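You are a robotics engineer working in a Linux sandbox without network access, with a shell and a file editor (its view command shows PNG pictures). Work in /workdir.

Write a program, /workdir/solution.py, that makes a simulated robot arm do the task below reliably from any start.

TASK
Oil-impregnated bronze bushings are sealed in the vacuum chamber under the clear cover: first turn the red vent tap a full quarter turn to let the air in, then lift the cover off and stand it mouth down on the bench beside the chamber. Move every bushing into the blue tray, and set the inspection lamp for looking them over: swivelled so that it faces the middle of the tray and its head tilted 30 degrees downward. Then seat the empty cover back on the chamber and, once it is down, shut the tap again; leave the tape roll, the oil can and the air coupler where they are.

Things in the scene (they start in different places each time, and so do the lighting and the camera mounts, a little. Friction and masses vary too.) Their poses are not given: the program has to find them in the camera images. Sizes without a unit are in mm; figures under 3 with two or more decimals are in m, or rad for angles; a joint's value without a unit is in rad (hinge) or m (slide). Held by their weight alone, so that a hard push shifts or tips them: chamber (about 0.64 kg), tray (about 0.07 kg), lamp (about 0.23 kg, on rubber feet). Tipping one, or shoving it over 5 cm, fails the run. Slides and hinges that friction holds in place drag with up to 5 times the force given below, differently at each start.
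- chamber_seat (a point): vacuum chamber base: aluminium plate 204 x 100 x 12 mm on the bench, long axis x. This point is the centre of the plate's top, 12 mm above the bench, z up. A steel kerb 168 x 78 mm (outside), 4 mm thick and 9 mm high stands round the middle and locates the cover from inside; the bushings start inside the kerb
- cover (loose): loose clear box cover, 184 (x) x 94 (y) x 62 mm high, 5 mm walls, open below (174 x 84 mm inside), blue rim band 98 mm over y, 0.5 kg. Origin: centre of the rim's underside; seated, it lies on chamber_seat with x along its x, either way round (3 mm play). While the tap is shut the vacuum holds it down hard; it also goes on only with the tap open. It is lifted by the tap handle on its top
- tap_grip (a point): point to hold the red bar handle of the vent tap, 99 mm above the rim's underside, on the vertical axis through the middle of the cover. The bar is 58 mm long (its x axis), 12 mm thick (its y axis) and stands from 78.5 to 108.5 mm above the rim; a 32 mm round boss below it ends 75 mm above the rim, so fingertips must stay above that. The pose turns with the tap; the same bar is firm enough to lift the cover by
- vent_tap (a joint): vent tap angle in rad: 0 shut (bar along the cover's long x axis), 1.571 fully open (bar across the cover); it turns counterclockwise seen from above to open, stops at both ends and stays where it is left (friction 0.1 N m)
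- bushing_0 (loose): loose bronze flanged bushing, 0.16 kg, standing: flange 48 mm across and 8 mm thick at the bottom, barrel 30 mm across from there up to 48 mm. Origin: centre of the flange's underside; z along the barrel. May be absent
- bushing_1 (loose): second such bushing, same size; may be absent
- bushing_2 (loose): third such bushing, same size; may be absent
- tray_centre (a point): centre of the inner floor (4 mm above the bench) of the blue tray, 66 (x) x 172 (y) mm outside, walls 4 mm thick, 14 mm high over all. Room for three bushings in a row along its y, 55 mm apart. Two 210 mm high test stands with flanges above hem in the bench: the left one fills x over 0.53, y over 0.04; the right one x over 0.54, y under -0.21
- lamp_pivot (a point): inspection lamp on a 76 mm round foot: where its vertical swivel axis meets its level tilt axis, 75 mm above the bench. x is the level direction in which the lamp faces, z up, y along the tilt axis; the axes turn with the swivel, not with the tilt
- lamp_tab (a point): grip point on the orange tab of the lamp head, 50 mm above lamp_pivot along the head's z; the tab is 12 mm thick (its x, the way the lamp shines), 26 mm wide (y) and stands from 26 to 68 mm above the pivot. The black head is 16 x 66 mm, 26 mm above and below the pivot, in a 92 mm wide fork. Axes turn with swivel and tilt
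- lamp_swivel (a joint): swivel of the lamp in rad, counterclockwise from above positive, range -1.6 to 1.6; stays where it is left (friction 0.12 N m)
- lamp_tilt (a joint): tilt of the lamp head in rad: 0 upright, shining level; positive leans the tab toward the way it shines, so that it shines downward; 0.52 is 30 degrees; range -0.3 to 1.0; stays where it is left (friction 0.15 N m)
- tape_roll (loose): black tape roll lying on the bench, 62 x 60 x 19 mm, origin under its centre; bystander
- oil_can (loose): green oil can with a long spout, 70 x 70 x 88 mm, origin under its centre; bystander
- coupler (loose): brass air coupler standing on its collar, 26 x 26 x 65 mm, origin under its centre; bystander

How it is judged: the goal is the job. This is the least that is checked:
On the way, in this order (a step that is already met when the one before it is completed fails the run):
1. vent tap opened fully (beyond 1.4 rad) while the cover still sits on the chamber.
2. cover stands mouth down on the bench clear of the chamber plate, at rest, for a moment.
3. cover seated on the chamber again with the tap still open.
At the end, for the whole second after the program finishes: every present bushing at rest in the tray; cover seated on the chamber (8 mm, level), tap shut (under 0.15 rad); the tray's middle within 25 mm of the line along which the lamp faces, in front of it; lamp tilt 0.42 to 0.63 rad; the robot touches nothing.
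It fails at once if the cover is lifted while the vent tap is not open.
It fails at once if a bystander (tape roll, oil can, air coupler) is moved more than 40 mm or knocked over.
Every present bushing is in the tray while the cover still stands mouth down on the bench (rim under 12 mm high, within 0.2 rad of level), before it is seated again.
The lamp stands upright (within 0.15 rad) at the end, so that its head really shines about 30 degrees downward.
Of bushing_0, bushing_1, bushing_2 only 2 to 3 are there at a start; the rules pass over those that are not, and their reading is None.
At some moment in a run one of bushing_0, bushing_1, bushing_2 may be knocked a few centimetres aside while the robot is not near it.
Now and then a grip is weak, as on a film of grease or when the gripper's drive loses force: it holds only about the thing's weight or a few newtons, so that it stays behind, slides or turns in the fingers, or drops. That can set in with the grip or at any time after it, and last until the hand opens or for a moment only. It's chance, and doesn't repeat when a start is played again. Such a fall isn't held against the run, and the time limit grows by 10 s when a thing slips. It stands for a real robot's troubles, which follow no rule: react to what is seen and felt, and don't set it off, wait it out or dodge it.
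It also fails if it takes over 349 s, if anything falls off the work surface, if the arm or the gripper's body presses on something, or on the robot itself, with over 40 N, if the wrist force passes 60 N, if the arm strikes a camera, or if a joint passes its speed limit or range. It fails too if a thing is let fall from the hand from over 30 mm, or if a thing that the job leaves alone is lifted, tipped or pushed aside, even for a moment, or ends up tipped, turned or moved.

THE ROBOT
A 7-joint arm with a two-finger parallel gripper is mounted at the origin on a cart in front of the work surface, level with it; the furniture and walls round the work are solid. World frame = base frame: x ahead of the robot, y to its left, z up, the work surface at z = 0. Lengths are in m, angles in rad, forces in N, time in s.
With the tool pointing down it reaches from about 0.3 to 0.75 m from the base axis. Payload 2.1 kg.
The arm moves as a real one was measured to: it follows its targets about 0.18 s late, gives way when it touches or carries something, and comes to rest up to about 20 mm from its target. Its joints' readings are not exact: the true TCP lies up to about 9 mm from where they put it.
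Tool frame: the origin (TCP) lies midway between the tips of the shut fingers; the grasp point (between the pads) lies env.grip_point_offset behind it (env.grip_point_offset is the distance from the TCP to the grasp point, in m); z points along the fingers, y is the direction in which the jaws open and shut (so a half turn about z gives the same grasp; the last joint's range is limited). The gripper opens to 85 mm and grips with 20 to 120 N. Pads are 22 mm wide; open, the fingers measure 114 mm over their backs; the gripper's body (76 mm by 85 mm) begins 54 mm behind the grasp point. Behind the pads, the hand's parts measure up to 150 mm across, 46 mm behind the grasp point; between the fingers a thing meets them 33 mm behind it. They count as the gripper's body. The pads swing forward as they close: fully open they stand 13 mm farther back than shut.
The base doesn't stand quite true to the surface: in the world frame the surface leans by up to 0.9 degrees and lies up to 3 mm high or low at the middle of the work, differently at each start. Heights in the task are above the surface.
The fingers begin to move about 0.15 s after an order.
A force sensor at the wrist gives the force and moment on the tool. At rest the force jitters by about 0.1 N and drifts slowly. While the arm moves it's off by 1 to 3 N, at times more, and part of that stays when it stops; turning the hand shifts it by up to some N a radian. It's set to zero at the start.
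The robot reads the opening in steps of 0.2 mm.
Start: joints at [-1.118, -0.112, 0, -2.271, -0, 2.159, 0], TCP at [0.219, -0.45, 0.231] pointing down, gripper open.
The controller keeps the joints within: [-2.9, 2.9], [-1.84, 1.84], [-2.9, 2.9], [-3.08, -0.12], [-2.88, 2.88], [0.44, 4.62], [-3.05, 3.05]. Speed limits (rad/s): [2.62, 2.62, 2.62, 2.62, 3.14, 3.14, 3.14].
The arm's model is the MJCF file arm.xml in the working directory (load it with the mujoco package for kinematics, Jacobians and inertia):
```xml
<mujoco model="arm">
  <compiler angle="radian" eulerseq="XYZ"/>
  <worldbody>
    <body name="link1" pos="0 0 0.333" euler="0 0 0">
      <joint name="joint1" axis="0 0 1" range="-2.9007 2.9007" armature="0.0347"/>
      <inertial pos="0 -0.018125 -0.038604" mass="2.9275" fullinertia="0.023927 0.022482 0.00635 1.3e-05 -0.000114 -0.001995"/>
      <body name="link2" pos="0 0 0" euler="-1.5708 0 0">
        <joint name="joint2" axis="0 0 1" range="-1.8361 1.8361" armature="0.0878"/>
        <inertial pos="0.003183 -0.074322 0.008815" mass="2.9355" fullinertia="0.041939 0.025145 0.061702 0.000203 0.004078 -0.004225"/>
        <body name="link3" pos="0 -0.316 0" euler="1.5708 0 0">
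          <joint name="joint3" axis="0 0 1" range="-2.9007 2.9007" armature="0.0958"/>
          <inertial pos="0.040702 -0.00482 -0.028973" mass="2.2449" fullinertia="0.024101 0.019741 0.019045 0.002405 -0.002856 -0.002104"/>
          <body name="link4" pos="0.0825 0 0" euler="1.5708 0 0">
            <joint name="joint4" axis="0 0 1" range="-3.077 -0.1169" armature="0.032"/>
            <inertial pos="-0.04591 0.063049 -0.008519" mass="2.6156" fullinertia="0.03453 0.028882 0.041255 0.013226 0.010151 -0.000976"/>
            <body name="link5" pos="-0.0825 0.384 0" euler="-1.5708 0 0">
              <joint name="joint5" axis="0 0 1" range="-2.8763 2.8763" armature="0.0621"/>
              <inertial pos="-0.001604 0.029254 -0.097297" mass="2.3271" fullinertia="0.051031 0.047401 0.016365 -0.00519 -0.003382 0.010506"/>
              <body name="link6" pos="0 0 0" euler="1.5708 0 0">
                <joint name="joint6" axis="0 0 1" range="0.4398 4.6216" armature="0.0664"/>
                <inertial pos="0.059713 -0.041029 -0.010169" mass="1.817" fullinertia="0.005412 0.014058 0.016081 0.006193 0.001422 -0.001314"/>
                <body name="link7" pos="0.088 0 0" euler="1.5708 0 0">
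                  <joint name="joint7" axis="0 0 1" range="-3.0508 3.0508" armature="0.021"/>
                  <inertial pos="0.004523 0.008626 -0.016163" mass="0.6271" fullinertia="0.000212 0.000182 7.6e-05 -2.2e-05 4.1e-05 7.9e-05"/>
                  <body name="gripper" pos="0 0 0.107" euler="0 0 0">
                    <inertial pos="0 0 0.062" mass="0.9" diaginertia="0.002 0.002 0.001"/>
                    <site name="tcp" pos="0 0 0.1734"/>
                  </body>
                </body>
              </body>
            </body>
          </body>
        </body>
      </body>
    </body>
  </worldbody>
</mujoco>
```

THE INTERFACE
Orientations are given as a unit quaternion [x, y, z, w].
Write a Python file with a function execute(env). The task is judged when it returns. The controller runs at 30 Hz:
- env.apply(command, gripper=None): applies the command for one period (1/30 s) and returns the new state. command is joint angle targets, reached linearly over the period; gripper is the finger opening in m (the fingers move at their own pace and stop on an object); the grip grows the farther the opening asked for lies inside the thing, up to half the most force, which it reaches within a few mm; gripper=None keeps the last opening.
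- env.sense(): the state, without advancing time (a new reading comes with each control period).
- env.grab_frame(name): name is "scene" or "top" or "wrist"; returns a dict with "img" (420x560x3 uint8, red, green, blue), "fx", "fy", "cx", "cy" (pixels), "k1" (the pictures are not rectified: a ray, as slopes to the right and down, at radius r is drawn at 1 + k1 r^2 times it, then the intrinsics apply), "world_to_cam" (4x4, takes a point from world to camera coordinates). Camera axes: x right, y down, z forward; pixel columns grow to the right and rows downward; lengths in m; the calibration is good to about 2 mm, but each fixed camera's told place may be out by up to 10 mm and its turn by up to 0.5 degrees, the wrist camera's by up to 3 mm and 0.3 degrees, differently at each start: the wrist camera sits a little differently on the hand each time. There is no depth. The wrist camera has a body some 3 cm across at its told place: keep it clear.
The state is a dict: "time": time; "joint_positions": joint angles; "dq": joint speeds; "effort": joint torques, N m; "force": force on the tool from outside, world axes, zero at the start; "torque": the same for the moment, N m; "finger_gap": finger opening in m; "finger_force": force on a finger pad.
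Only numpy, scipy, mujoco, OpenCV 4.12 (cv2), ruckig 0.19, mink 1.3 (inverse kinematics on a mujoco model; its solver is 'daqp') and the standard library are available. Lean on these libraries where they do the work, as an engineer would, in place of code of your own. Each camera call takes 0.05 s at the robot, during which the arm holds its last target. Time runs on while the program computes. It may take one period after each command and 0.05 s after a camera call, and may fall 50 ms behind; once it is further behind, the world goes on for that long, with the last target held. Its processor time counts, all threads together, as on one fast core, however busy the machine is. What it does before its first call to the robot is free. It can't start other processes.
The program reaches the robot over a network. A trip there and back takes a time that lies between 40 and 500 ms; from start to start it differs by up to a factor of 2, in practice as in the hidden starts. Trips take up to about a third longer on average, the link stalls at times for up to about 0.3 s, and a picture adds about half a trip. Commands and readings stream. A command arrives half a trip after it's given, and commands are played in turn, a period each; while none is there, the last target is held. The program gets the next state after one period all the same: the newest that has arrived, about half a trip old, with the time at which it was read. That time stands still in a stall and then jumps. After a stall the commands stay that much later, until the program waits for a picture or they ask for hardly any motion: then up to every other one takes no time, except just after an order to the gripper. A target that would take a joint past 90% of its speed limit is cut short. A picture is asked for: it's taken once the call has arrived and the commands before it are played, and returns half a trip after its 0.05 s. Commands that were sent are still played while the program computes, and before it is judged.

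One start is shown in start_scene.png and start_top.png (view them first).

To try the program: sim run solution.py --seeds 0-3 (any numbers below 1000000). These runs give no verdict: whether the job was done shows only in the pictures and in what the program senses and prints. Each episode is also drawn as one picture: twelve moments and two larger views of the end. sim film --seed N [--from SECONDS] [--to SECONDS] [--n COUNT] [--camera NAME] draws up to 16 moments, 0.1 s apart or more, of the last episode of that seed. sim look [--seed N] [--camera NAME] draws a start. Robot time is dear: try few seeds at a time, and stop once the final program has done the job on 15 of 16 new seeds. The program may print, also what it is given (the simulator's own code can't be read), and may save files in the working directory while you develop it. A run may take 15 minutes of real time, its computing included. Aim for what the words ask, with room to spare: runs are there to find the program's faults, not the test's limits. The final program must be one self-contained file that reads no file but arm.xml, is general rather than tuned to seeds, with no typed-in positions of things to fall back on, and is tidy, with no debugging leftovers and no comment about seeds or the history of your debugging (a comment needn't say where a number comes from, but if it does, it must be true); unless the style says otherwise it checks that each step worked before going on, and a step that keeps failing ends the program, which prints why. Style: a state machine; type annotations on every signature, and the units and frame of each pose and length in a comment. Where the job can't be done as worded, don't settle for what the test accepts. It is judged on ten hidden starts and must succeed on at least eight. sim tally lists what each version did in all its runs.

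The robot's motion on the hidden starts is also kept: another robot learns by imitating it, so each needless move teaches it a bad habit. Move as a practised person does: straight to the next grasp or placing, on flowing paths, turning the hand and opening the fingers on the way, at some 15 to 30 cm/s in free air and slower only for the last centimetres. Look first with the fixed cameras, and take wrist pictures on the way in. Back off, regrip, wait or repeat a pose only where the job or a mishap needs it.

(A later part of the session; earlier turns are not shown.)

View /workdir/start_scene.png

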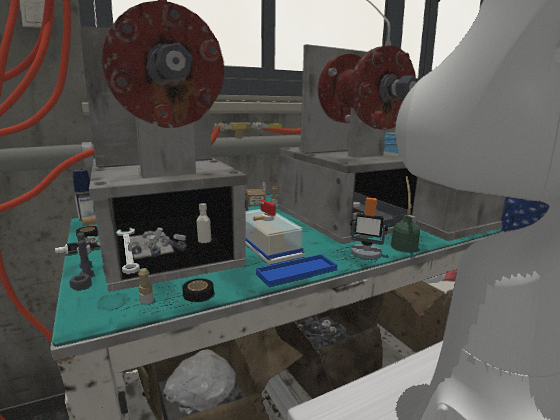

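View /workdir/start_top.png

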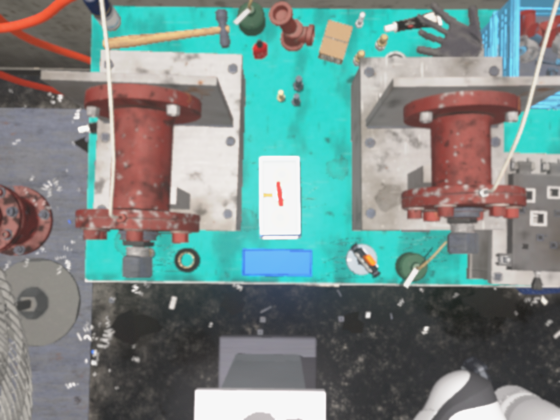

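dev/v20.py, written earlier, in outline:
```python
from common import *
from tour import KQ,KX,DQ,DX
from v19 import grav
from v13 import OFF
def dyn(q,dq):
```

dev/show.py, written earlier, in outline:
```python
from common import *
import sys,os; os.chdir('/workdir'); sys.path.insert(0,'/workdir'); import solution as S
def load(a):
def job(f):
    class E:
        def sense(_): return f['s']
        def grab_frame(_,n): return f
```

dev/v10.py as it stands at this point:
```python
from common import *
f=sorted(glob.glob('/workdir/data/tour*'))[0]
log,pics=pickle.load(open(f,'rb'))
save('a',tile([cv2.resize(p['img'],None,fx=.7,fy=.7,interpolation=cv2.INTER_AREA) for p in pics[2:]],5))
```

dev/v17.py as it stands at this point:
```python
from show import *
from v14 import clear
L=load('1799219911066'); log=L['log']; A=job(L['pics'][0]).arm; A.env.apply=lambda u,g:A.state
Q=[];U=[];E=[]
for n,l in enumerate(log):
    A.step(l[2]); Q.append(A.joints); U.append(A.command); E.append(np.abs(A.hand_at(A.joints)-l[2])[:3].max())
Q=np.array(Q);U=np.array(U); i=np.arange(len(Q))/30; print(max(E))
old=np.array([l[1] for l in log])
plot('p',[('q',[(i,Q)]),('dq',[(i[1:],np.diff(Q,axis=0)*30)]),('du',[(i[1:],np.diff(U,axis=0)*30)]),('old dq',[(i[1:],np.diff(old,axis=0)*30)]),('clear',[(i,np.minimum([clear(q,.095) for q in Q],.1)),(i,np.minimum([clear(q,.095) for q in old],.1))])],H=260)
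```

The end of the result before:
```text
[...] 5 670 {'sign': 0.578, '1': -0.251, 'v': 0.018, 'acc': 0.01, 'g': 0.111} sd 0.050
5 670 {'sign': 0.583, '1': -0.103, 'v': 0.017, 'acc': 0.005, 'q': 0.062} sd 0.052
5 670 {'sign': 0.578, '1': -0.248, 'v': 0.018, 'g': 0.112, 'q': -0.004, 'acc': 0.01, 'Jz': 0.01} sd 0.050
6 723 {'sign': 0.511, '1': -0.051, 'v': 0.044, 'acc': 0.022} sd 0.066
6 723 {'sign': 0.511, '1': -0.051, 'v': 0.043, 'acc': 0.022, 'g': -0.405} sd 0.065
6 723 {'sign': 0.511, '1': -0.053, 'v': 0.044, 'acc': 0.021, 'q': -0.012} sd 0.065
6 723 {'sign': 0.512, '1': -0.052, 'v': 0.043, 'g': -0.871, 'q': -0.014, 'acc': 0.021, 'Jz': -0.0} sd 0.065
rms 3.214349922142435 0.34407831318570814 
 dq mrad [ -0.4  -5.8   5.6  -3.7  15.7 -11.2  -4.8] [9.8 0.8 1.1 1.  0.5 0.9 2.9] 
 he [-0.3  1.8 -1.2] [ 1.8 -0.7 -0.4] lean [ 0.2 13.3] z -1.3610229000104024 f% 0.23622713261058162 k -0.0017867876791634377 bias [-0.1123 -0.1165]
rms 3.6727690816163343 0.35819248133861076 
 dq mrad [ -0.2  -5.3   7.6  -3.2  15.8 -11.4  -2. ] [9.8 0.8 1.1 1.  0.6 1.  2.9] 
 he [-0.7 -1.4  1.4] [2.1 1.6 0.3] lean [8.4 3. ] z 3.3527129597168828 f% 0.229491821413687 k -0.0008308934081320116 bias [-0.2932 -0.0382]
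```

```bash
cd /workdir/dev; cat > v21.py <<'E'
import io,contextlib
with contextlib.redirect_stdout(io.StringIO()): from v20 import *
D2=[]
for f in sorted(glob.glob('/workdir/data/tour*'))[:3]:
    log,pics=pickle.load(open(f,'rb')); D2+=rows([l[3] for l in log],np.arange(len(log))>0,[(log[p['i']-1][0],p['s']) for p in pics[2:]])
n1=len(D); y,v,q,g,acc,J=map(np.array,zip(*(D+D2))); ims=[]; new=np.arange(len(y))<n1
FC=[.78,1.2,.76,1.1,.83,.57,.52]
for j in range(4):
    s=(abs(v[:,j])>.012)&(abs(acc).max(1)<1.5); r=y[:,j]-FC[j]*np.sign(v[:,j])
    for X,name in((q[:,j],'q'),(g[:,j] if j else v[:,0],'g'),(q[:,2],'q3'),(q[:,1],'q2')):
        im=np.full((330,480,3),255,np.uint8); lo,hi=X[s].min(),X[s].max(); m0=r[s].mean()
        for a in(-1,-.5,0,.5,1): cv2.line(im,(0,int(165-a*130)),(480,int(165-a*130)),(200,200,200))
        for a,b,c in zip(X[s],r[s],new[s]): cv2.circle(im,(int(10+460*(a-lo)/(hi-lo)),int(165-(b-m0)*130)),1,(200,0,0) if c else (0,0,200))
        cv2.putText(im,'j%d vs %s %.2f..%.2f mean %.2f'%(j+1,name,lo,hi,m0),(5,15),0,.5,(0,0,0)); ims.append(im)
save('b',tile(ims,4))
E
python v21.py
```

View /workdir/pics/b.png

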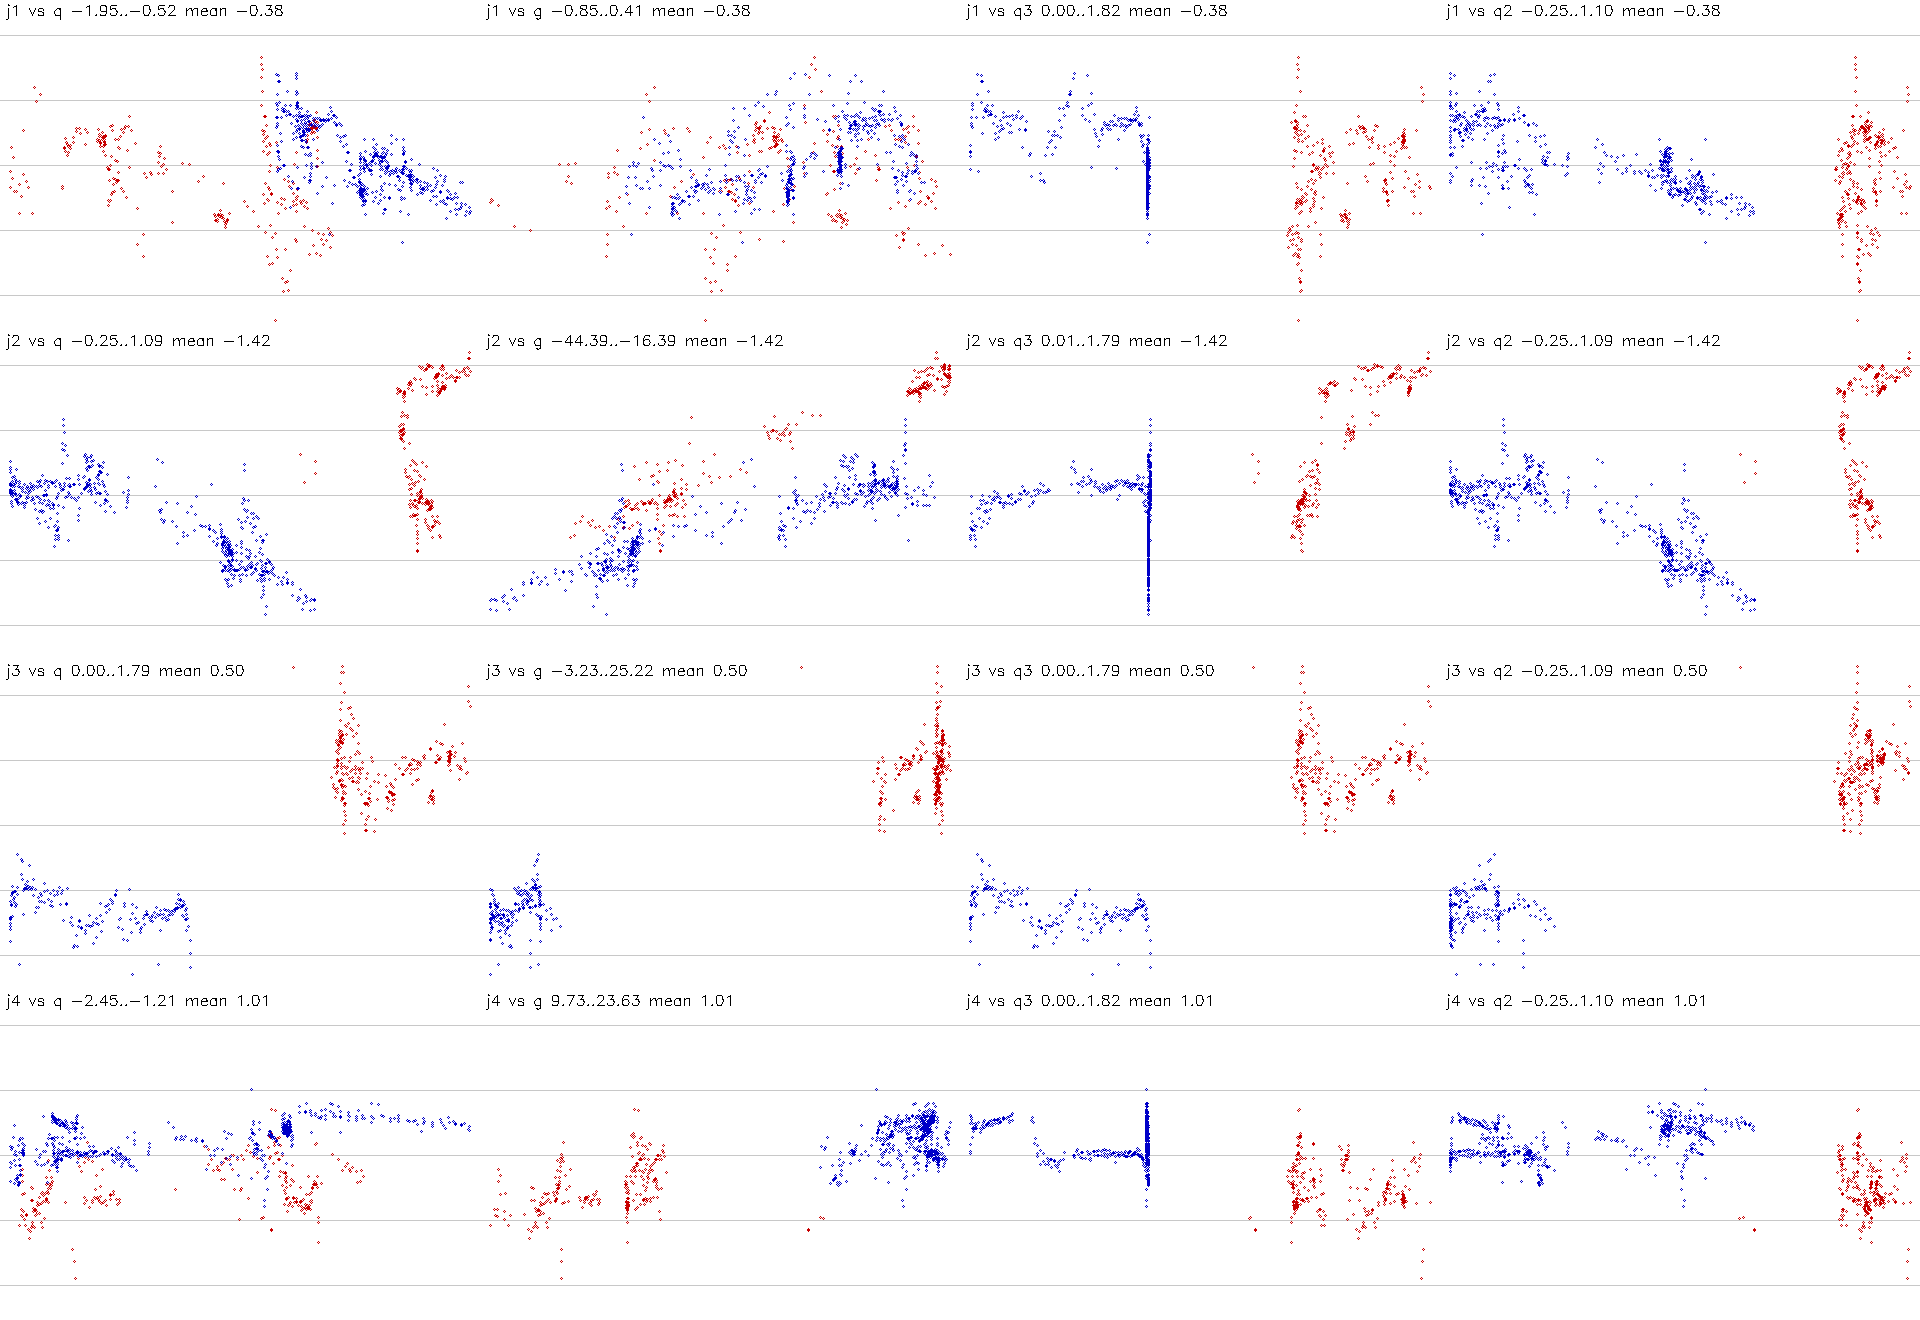

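```bash
cd /workdir/dev; cat > v22.py <<'E'
import io,contextlib
with contextlib.redirect_stdout(io.StringIO()): from v20 import *
D2=[]
for f in sorted(glob.glob('/workdir/data/tour*'))[:3]:
    log,pics=pickle.load(open(f,'rb')); D2+=rows([l[3] for l in log],np.arange(len(log))>0,[(log[p['i']-1][0],p['s']) for p in pics[2:]])
y,v,q,g,acc,J=map(np.array,zip(*(D+D2))); N=len(y); I=np.eye(7)
M=np.array([dyn(x,0)[2] for x in q]); Ma=np.einsum('nij,nj->ni',M,acc); jerk=np.gradient(acc,axis=0)*30
Rm=np.array([fk(x)[:3,:3] for x in q])
def links(x):
    dyn(x,0); o=[]
    for b in range(2,8):
        Jb=np.zeros((6,7)); mujoco.mj_jacBody(m,d,Jb[:3],Jb[3:],b); o.append(Jb[2]*9.81)
        for a in d.xmat[b].reshape(3,3).T: o.append(np.cross(a,[0,0,9.81])@Jb[3:])
    return np.array(o).T
F={'fc':np.sign(v)[:,:,None]*I,'c':np.tile(I,(N,1,1)),'v':v[:,:,None]*I,'arm':acc[:,:,None]*I,'Ma':Ma[:,:,None],'jerk':np.einsum('nij,nj->ni',M,jerk)[:,:,None],'gs':g[:,:,None],'g':g[:,:,None]*I,'W':J.transpose(0,2,1),
'Wt':np.concatenate([J[:,:3].transpose(0,2,1)@Rm,J[:,3:].transpose(0,2,1)@Rm],2),'q':q[:,:,None]*I,'links':np.array([links(x) for x in q]),'Dv':np.einsum('nki,kl,nlj,nj->ni',J,DX,J,v)[:,:,None],'Da':np.einsum('nki,kl,nlj,nj->ni',J,DX,J,acc)[:,:,None],
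'sin':np.concatenate([f(k*q)[:,:,None]*I for k in(2,4,6,8) for f in(np.sin,np.cos)],2)}
s=abs(v)>.012
def go(keys,show=False):
    A=np.concatenate([F[k] for k in keys],2); x=np.linalg.lstsq(A[s],y[s],rcond=1e-4)[0]; r=A@x-y
    print(keys,np.array([r[s[:,j],j].std() for j in range(7)]).round(3))
    if show:
        o=0
        for k in keys: n=F[k].shape[2]; print('   ',k,x[o:o+n].round(3)); o+=n
base=['fc','c','v','gs','Ma']
go(base,1)
for k in F:
    if k not in base: go(base+[k])
go(list(F)[:-1]); go(base+['W','Wt','arm','jerk','Da'],1)
E
python v22.py
```

```text
['fc', 'c', 'v', 'gs', 'Ma'] [0.267 0.301 0.19  0.164 0.061 0.072 0.067]
    fc [0.795 1.161 0.708 1.118 0.836 0.556 0.54 ]
    c [-0.409 -0.091 -0.188  0.097 -0.108 -0.065 -0.049]
    v [ 0.307  0.198  0.385 -0.07   0.09   0.042  0.031]
    gs [0.047]
    Ma [0.112]
['fc', 'c', 'v', 'gs', 'Ma', 'arm'] [0.264 0.292 0.191 0.159 0.061 0.072 0.048]
['fc', 'c', 'v', 'gs', 'Ma', 'jerk'] [0.267 0.301 0.19  0.163 0.061 0.072 0.067]
['fc', 'c', 'v', 'gs', 'Ma', 'g'] [0.267 0.3   0.189 0.162 0.06  0.071 0.067]
['fc', 'c', 'v', 'gs', 'Ma', 'W'] [0.239 0.138 0.206 0.156 0.062 0.072 0.068]
['fc', 'c', 'v', 'gs', 'Ma', 'Wt'] [0.286 0.146 0.194 0.152 0.036 0.046 0.066]
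['fc', 'c', 'v', 'gs', 'Ma', 'q'] [0.262 0.144 0.191 0.16  0.061 0.071 0.064]
['fc', 'c', 'v', 'gs', 'Ma', 'links'] [0.266 0.116 0.189 0.145 0.037 0.04  0.065]
['fc', 'c', 'v', 'gs', 'Ma', 'Dv'] [0.211 0.294 0.161 0.153 0.072 0.066 0.062]
['fc', 'c', 'v', 'gs', 'Ma', 'Da'] [0.269 0.298 0.191 0.161 0.063 0.071 0.053]
['fc', 'c', 'v', 'gs', 'Ma', 'sin'] [0.249 0.142 0.176 0.155 0.057 0.069 0.065]
['fc', 'c', 'v', 'arm', 'Ma', 'jerk', 'gs', 'g', 'W', 'Wt', 'q', 'links', 'Dv', 'Da'] [0.189 0.106 0.158 0.113 0.042 0.037 0.041]
['fc', 'c', 'v', 'gs', 'Ma', 'W', 'Wt', 'arm', 'jerk', 'Da'] [0.236 0.115 0.198 0.138 0.037 0.043 0.048]
    fc [0.786 1.183 0.723 1.077 0.839 0.568 0.514]
    c [-0.082 -0.333 -0.064 -0.174 -0.01  -0.11   0.059]
    v [ 0.276  0.087  0.365 -0.034  0.072  0.039  0.045]
    gs [0.005]
    Ma [0.066]
    W [ 0.098 -0.806  2.643  0.076  0.007  0.106]
    Wt [-0.086 -0.059 -0.061 -0.014 -0.119 -0.004]
    arm [ 0.066  0.012 -0.008  0.052  0.006  0.006  0.015]
    jerk [-0.001]
    Da [0.003]
```

```bash
cd /workdir/dev; cat >> v22.py <<'E'
F['pay']=F['links'][:,:,-4:]
go(['fc','c','v','pay','Ma'],1); go(['fc','c','v','pay','Ma','Dv','arm'],1)
s[len(D):]=False; go(['fc','c','v','pay','Ma','Dv','arm'],1);go(['fc','c','v','pay','Ma','Dv','arm','q'],1)
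E
python v22.py | tail -31
cat > v23.py <<'E'
from show import *
L=load('1799219911066'); P=L['pics']; ims=[]
for n in(3,4,5,6,8):
    j=job(P[n]); v=j.look(); e=v.edges(v.bronze)
    bs=S.find_bushings(v,j.support) if n not in(4,6) else [S.fit_bushing(v,e,S.compose(v.hand,j.held),.004,.03)[0]]
    for b in bs:
        z=j.support(b[None,:2])[0] if n not in(4,6) else b[2]
        mod=lambda p:S.placed([S.cylinder(p[2],0,.008),S.cylinder(p[3],.008,p[4])],np.array([p[0],p[1],z,0]))
        print(n,b,z,S.fit([S.Outline(v,e,mod)],np.r_[b[:2],.024,.015,.048],[.01,.01,.002,.002,.003],(4,2,2)))
        im=cv2.resize(P[n]['img'],None,fx=4,fy=4,interpolation=cv2.INTER_CUBIC); draw(v,im,S.placed(S.BUSHING,b)+S.placed(S.TRAY,j.tray),k=4); u,w=(v.pixels(b[:3]+[0,0,.02])*4).astype(int)
        im=cv2.copyMakeBorder(im,300,300,300,300,0); ims.append(im[w:w+600,u:u+600])
save('b',tile(ims,3))
log=L['log']; A=j.arm
for n in range(420,455): print(n,(A.hand_at(log[n][3]['joint_positions']+S.JOINT_OFFSET)*1e3).round(1),(log[n][2][:3]*1e3).round(1),log[n][3]['force'].round(1))
E
python v23.py
```

View /workdir/pics/b.png

```text
['fc', 'c', 'v', 'pay', 'Ma'] [0.266 0.122 0.189 0.155 0.036 0.041 0.065]
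    fc [0.791 1.181 0.72  1.097 0.84  0.569 0.536]
    c [-0.409 -0.357 -0.159  0.02  -0.024 -0.1   -0.047]
    v [ 0.316  0.1    0.294 -0.071  0.078  0.049  0.035]
    pay [ 0.281 -0.014  0.002  0.012]
    Ma [0.123]
['fc', 'c', 'v', 'pay', 'Ma', 'Dv', 'arm'] [0.205 0.116 0.168 0.133 0.044 0.038 0.04 ]
    fc [0.722 1.172 0.703 1.01  0.835 0.577 0.518]
    c [-0.432 -0.32  -0.206 -0.027 -0.016 -0.114 -0.041]
    v [ 0.148  0.033  0.019 -0.045  0.052  0.016 -0.052]
    pay [ 0.289 -0.014  0.003  0.013]
    Ma [0.091]
    Dv [0.054]
    arm [0.072 0.003 0.007 0.064 0.004 0.002 0.019]
['fc', 'c', 'v', 'pay', 'Ma', 'Dv', 'arm'] [0.265 0.107 0.163 0.164 0.045 0.039 0.044]
    fc [0.708 1.168 0.703 0.979 0.825 0.588 0.517]
    c [-0.432 -0.328 -0.214  0.033 -0.028 -0.133 -0.041]
    v [ 0.158  0.078  0.048 -0.087  0.047 -0.008 -0.082]
    pay [ 0.297 -0.013  0.003  0.016]
    Ma [0.1]
    Dv [0.072]
    arm [0.072 0.012 0.    0.064 0.007 0.001 0.019]
['fc', 'c', 'v', 'pay', 'Ma', 'Dv', 'arm', 'q'] [0.254 0.107 0.162 0.162 0.045 0.04  0.044]
    fc [0.752 1.167 0.702 0.972 0.825 0.589 0.517]
    c [-0.821 -0.381 -0.232  0.245 -0.103 -0.167 -0.041]
    v [ 0.052  0.08   0.043 -0.083  0.046 -0.009 -0.085]
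    pay [ 0.294 -0.013  0.002  0.017]
    Ma [0.096]
    Dv [0.074]
    arm [0.056 0.016 0.004 0.072 0.004 0.003 0.019]
    q [-0.271  0.05   0.021  0.099 -0.07   0.021  0.002]
3 [ 0.5895 -0.0418  0.0138  0.     -0.0045  0.01  ] 0.015495010080429219 (array([ 0.5894, -0.0423,  0.0238,  0.0149,  0.0469]), [102])
3 [ 0.694  -0.0418  0.0147  0.     -0.0071  0.0007] 0.015495010080429219 (array([ 0.6936, -0.0421,  0.0239,  0.0151,  0.0473]), [67])
4 [ 0.4663 -0.0027  0.0308  0.9994  0.0103  0.0014] 0.030811679118578968 (array([ 0.4664, -0.0026,  0.024 ,  0.015 ,  0.048 ]), [73])
5 [ 0.6931 -0.0419  0.0147  0.     -0.0026 -0.0004] 0.016827410180503766 (array([ 0.6927, -0.0424,  0.0237,  0.0148,  0.0477]), [129])
6 [ 0.4644 -0.1105  0.0322  1.0003  0.0205  0.0014] 0.03224502283575707 (array([ 0.4645, -0.1103,  0.0241,  0.015 ,  0.048 ]), [77])
8 [ 0.4664 -0.1011  0.0038  0.      0.0026  0.0002] 0.007145740387828852 (array([ 0.4664, -0.1016,  0.0236,  0.0148,  0.0479]), [86])
8 [ 0.4682  0.009   0.0045  0.     -0.0006  0.0068] 0.007145740387828852 (array([0.4681, 0.0076, 0.0236, 0.0151, 0.0471]), [97])
420 [472.8  -3.8  50.9 980.4   7.8  -9.8] [465.5  -0.6  48.9] [-0.5  0.1 -1. ]
421 [466.4  -3.6  49.8 999.2   8.6  -9.3] [465.5  -0.6  48.9] [-0.6 -0.8 -1.5]
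422 [466.4  -3.7  49.8 999.1   8.7  -9.3] [465.5  -0.6  48.7] [-0.8 -0.8 -1.7]
423 [466.4  -3.8  49.8 999.    8.7  -9.3] [465.5  -0.5  48.3] [-0.6 -0.8 -1.7]
424 [466.4  -3.8  49.8 998.9   8.6  -9.3] [465.5  -0.3  47.4] [-0.6 -0.8 -1.7]
425 [466.4  -3.8  49.8 998.9   8.7  -9.3] [465.4  -0.   46.2] [-0.5 -0.8 -1.7]
426 [466.4  -3.8  49.8 998.9   8.7  -9.3] [465.4   0.3  44.8] [-0.4 -0.6 -1.7]
427 [466.4  -3.8  49.8 998.9   8.7  -9.3] [465.4   0.6  43.4] [-0.6 -0.6 -1.6]
428 [466.4  -3.8  49.8 998.9   8.7  -9.3] [465.3   0.9  41.9] [-0.5 -0.7 -1.6]
429 [466.4  -3.7  49.8 998.9   8.5  -9.2] [465.3   1.2  40.3] [-0.2 -0.6 -1.4]
430 [ 466.3   -3.5   49.5 1000.6    8.    -9.1] [465.3   1.3  38.7] [-0.2 -0.9 -0.8]
431 [ 466.3   -3.3   48.7 1002.6    7.9  -10.1] [465.3   1.4  37. ] [-0.4 -0.7 -0.8]
432 [ 466.2   -3.3   48.1 1003.1    8.3  -10.7] [465.3   1.4  35.2] [-0.1 -0.1 -1.2]
433 [ 465.8   -2.8   45.7 1003.5    9.7  -11.1] [465.3   1.4  33.2] [ 0.1 -0.1 -2.1]
434 [ 465.6   -2.3   44.  1003.3   10.1  -10.7] [465.3   1.4  31.2] [-0.5 -0.  -1.7]
435 [ 465.4   -1.8   42.2 1003.2   10.   -10.1] [465.3   1.4  29.3] [-0.5 -0.3 -1.5]
436 [ 465.3   -1.3   40.5 1003.     9.7   -9.3] [465.3   1.4  27.6] [-1.1 -0.8 -1.5]
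437 [ 465.3   -0.9   38.7 1003.     9.2   -8.7] [465.3   1.4  26.3] [-0.4 -1.  -1.4]
438 [ 465.4   -0.8   37.4 1002.9    8.9   -8.3] [465.3   1.4  25.4] [-0.  -0.5 -1.1]
439 [ 465.5   -0.7   35.  1002.9    8.4   -7.9] [465.3   1.4  25. ] [-0.  -0.4 -0.9]
440 [ 465.7   -0.7   33.  1002.9    7.7   -7.9] [465.3   1.4  24.9] [-8.9 -3.7 12.9]
441 [ 466.7   -0.3   32.6 1003.5    4.2   -9.7] [465.3   1.4  24.9] [-6.1 -2.2  9.1]
442 [ 469.8    0.8   31.7 1005.3   -6.1  -15.5] [465.3   1.4  24.9] [-5.5 -1.4  9.2]
443 [ 471.5    1.4   31.3 1006.2  -11.4  -18.8] [465.3   1.4  24.9] [-3.5 -1.1  8.1]
444 [ 472.2    1.6   31.2 1006.4  -13.3  -20. ] [465.3   1.4  24.9] [-3.6 -0.9  8. ]
445 [ 473.6    1.9   31.  1006.3  -16.4  -22.2] [465.3   1.4  24.9] [-2.4  0.   5.9]
446 [ 474.     1.8   31.1 1006.   -16.5  -22.6] [465.3   1.4  24.9] [-0.1  0.7  3.7]
447 [ 474.1    1.4   31.3 1005.4  -14.8  -22.9] [465.3   1.4  24.9] [-2.6 -1.2  4.6]
448 [ 474.1    1.3   31.4 1005.3  -14.1  -23. ] [465.3   1.4  24.9] [-1.7 -0.4  4.5]
449 [ 474.1    1.3   31.4 1005.3  -14.1  -23. ] [465.3   1.4  24.9] [-1.7 -0.4  4.5]
450 [ 474.3    0.7   31.5 1004.8  -12.5  -23.2] [465.3   1.4  24.9] [-0.6 -0.1  4.4]
451 [ 474.2    0.5   31.5 1004.4  -12.   -23.2] [465.3   1.4  24.9] [-0.1 -0.6  4.9]
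452 [ 474.1    0.1   31.4 1002.9  -10.5  -23. ] [465.3   1.4  25.1] [-0.8 -1.3  4.2]
453 [ 473.9   -0.5   31.3 1001.8   -8.8  -22.7] [465.3   1.4  25.5] [-0.5 -1.9  2.4]
454 [ 473.6   -1.    31.1 1000.7   -6.9  -22.2] [465.3   1.4  26.5] [-0.3 -2.2  2.6]
```

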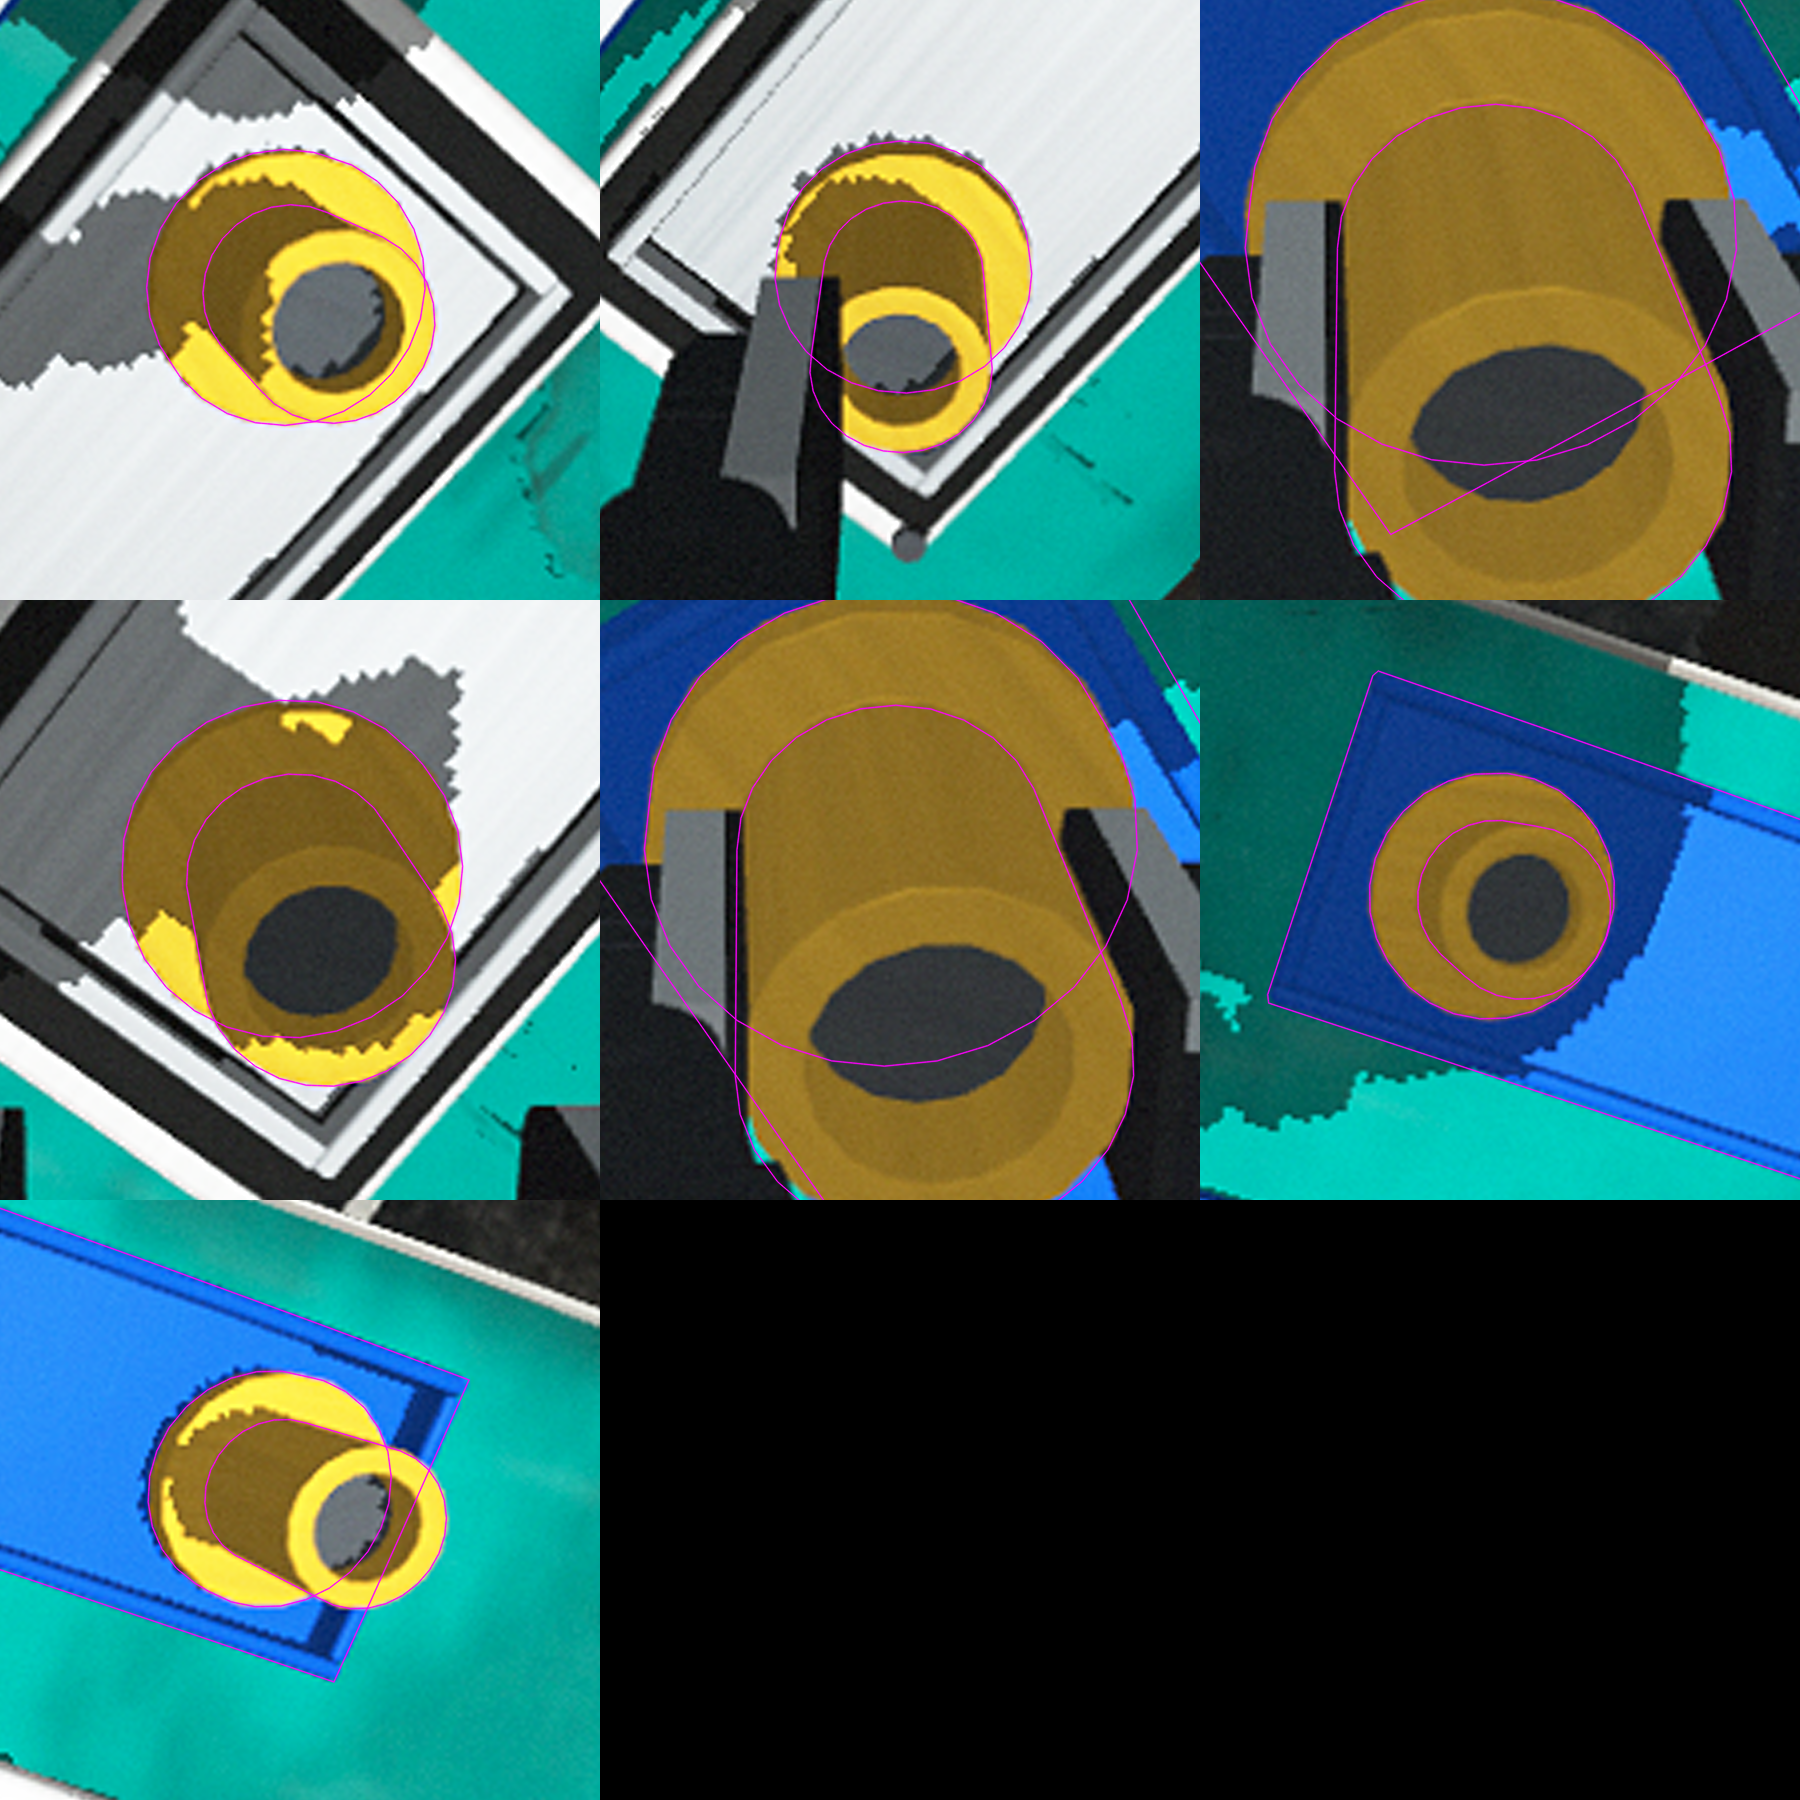

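```bash
cd /workdir; sim film --seed 0 --from 15.7 --to 17.2 --n 12 --camera wrist; cd dev; python - <<'E'
from show import *
L=load('1799219911066'); log=L['log']; A=job(L['pics'][3]).arm
for n in list(range(438,448))+list(range(630,648)): print(n,round(log[n][3]['time'],2),(A.hand_at(log[n][3]['joint_positions']+S.JOINT_OFFSET)*1e3).round(1),(log[n][2][:3]*1e3).round(1),log[n][3]['force'].round(1),log[n][3]['torque'].round(2),round(log[n][3]['finger_gap']*1e3,1))
E
```

```text
picture: /workdir/pics/part_2_0.png
438 16.07 [ 465.4   -0.8   37.4 1002.9    8.9   -8.3] [465.3   1.4  25.4] [-0.  -0.5 -1.1] [0.01 0.11 0.02] 28.5
439 16.12 [ 465.5   -0.7   35.  1002.9    8.4   -7.9] [465.3   1.4  25. ] [-0.  -0.4 -0.9] [-0.    0.1   0.01] 28.5
440 16.15 [ 465.7   -0.7   33.  1002.9    7.7   -7.9] [465.3   1.4  24.9] [-8.9 -3.7 12.9] [ 0.42 -0.14  0.12] 28.5
441 16.17 [ 466.7   -0.3   32.6 1003.5    4.2   -9.7] [465.3   1.4  24.9] [-6.1 -2.2  9.1] [ 0.37 -0.13  0.15] 28.5
442 16.22 [ 469.8    0.8   31.7 1005.3   -6.1  -15.5] [465.3   1.4  24.9] [-5.5 -1.4  9.2] [ 0.47 -0.2   0.21] 28.5
443 16.25 [ 471.5    1.4   31.3 1006.2  -11.4  -18.8] [465.3   1.4  24.9] [-3.5 -1.1  8.1] [ 0.46 -0.28  0.18] 28.5
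444 16.27 [ 472.2    1.6   31.2 1006.4  -13.3  -20. ] [465.3   1.4  24.9] [-3.6 -0.9  8. ] [ 0.45 -0.26  0.16] 28.5
445 16.32 [ 473.6    1.9   31.  1006.3  -16.4  -22.2] [465.3   1.4  24.9] [-2.4  0.   5.9] [ 0.39 -0.2   0.14] 28.5
446 16.34 [ 474.     1.8   31.1 1006.   -16.5  -22.6] [465.3   1.4  24.9] [-0.1  0.7  3.7] [ 0.37 -0.29  0.09] 28.5
447 16.38 [ 474.1    1.4   31.3 1005.4  -14.8  -22.9] [465.3   1.4  24.9] [-2.6 -1.2  4.6] [ 0.22 -0.11  0.05] 28.5
630 23.25 [ 465.9 -103.    37.1 1001.5    8.5   -5.8] [ 466.5 -100.1   25.3] [-0.9 -0.6 -0.8] [0.   0.11 0.01] 28.5
631 23.27 [ 466.  -102.8   35.9 1001.9    8.6   -5.5] [ 466.5 -100.1   24.4] [-0.9 -0.4 -1.1] [0.01 0.1  0.01] 28.5
632 23.32 [ 466.3 -102.5   33.8 1002.3    8.7   -5.4] [ 466.5 -100.1   24. ] [-0.5 -0.3 -1.3] [-0.    0.09  0.01] 28.5
633 23.35 [ 466.6 -102.2   31.9 1002.5    8.5   -5.1] [ 466.5 -100.1   23.9] [-0.3  0.  -1.1] [-0.01  0.09  0.01] 28.5
634 23.38 [ 466.8 -102.1   29.9 1002.4    8.1   -4.9] [ 466.5 -100.1   23.9] [-0.6 -0.5 -1.1] [-0.01  0.1   0.02] 28.5
635 23.42 [ 466.9 -101.9   27.9 1002.4    7.7   -4.7] [ 466.5 -100.1   23.9] [-0.4  0.1 -1.3] [ 0.    0.11 -0.  ] 28.5
636 23.45 [ 467.  -101.8   26.2 1002.1    7.2   -4.4] [ 466.5 -100.1   23.9] [-1.1 -0.2 -1.5] [-0.01  0.1   0.01] 28.5
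637 23.48 [ 467.2 -101.9   25.  1001.6    6.6   -4.4] [ 466.5 -100.1   23.9] [-11.4  -1.4  31.2] [-0.22  3.04  0.03] 28.5
638 23.52 [ 468.1 -102.2   25.4 1000.7    5.2   -5.8] [ 466.5 -100.1   23.9] [-0.2  0.8 -0.9] [0.02 0.01 0.02] 28.5
639 23.55 [ 468.6 -102.7   25.5 1000.2    5.    -6.8] [ 466.5 -100.1   23.9] [ 0.1 -0.8 -1.9] [-0.06  0.1   0.  ] 28.5
640 23.57 [ 468.8 -102.9   25.6  999.8    5.1   -7.1] [ 466.5 -100.1   23.9] [ 0.  -0.8 -0.9] [-0.06  0.08 -0.  ] 28.5
641 23.62 [ 468.9 -103.1   25.7  999.6    5.1   -7.3] [ 466.5 -100.1   23.9] [-0.4 -1.1 -1.5] [-0.07  0.09  0.01] 28.5
642 23.65 [ 468.9 -103.1   25.7  999.6    5.4   -7.2] [ 466.5 -100.1   23.9] [-0.7 -0.8 -1.5] [-0.02  0.12  0.01] 28.5
643 23.68 [ 468.8 -103.2   25.6  999.6    5.8   -7. ] [ 466.5 -100.1   23.9] [-1.3 -0.7 -1.3] [-0.02  0.12  0.01] 28.5
644 23.71 [ 468.6 -103.3   25.6  999.5    6.1   -6.7] [ 466.5 -100.1   23.9] [-1.2 -0.8 -0.1] [-0.04  0.15  0.  ] 30.8
645 23.73 [ 468.6 -103.3   25.6  999.5    6.3   -6.6] [ 466.5 -100.1   24.1] [-0.6 -0.9  0.2] [-0.05  0.12  0.02] 33.2
646 23.76 [ 468.6 -103.3   25.6  999.5    6.3   -6.6] [ 466.5 -100.1   24.5] [-0.6 -0.5  0. ] [-0.01  0.1   0.01] 38.0
647 23.81 [ 468.6 -103.3   25.6  999.5    6.3   -6.6] [ 466.5 -100.1   25.4] [-0.6 -0.7 -0.1] [-0.03  0.11  0.  ] 43.6
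```

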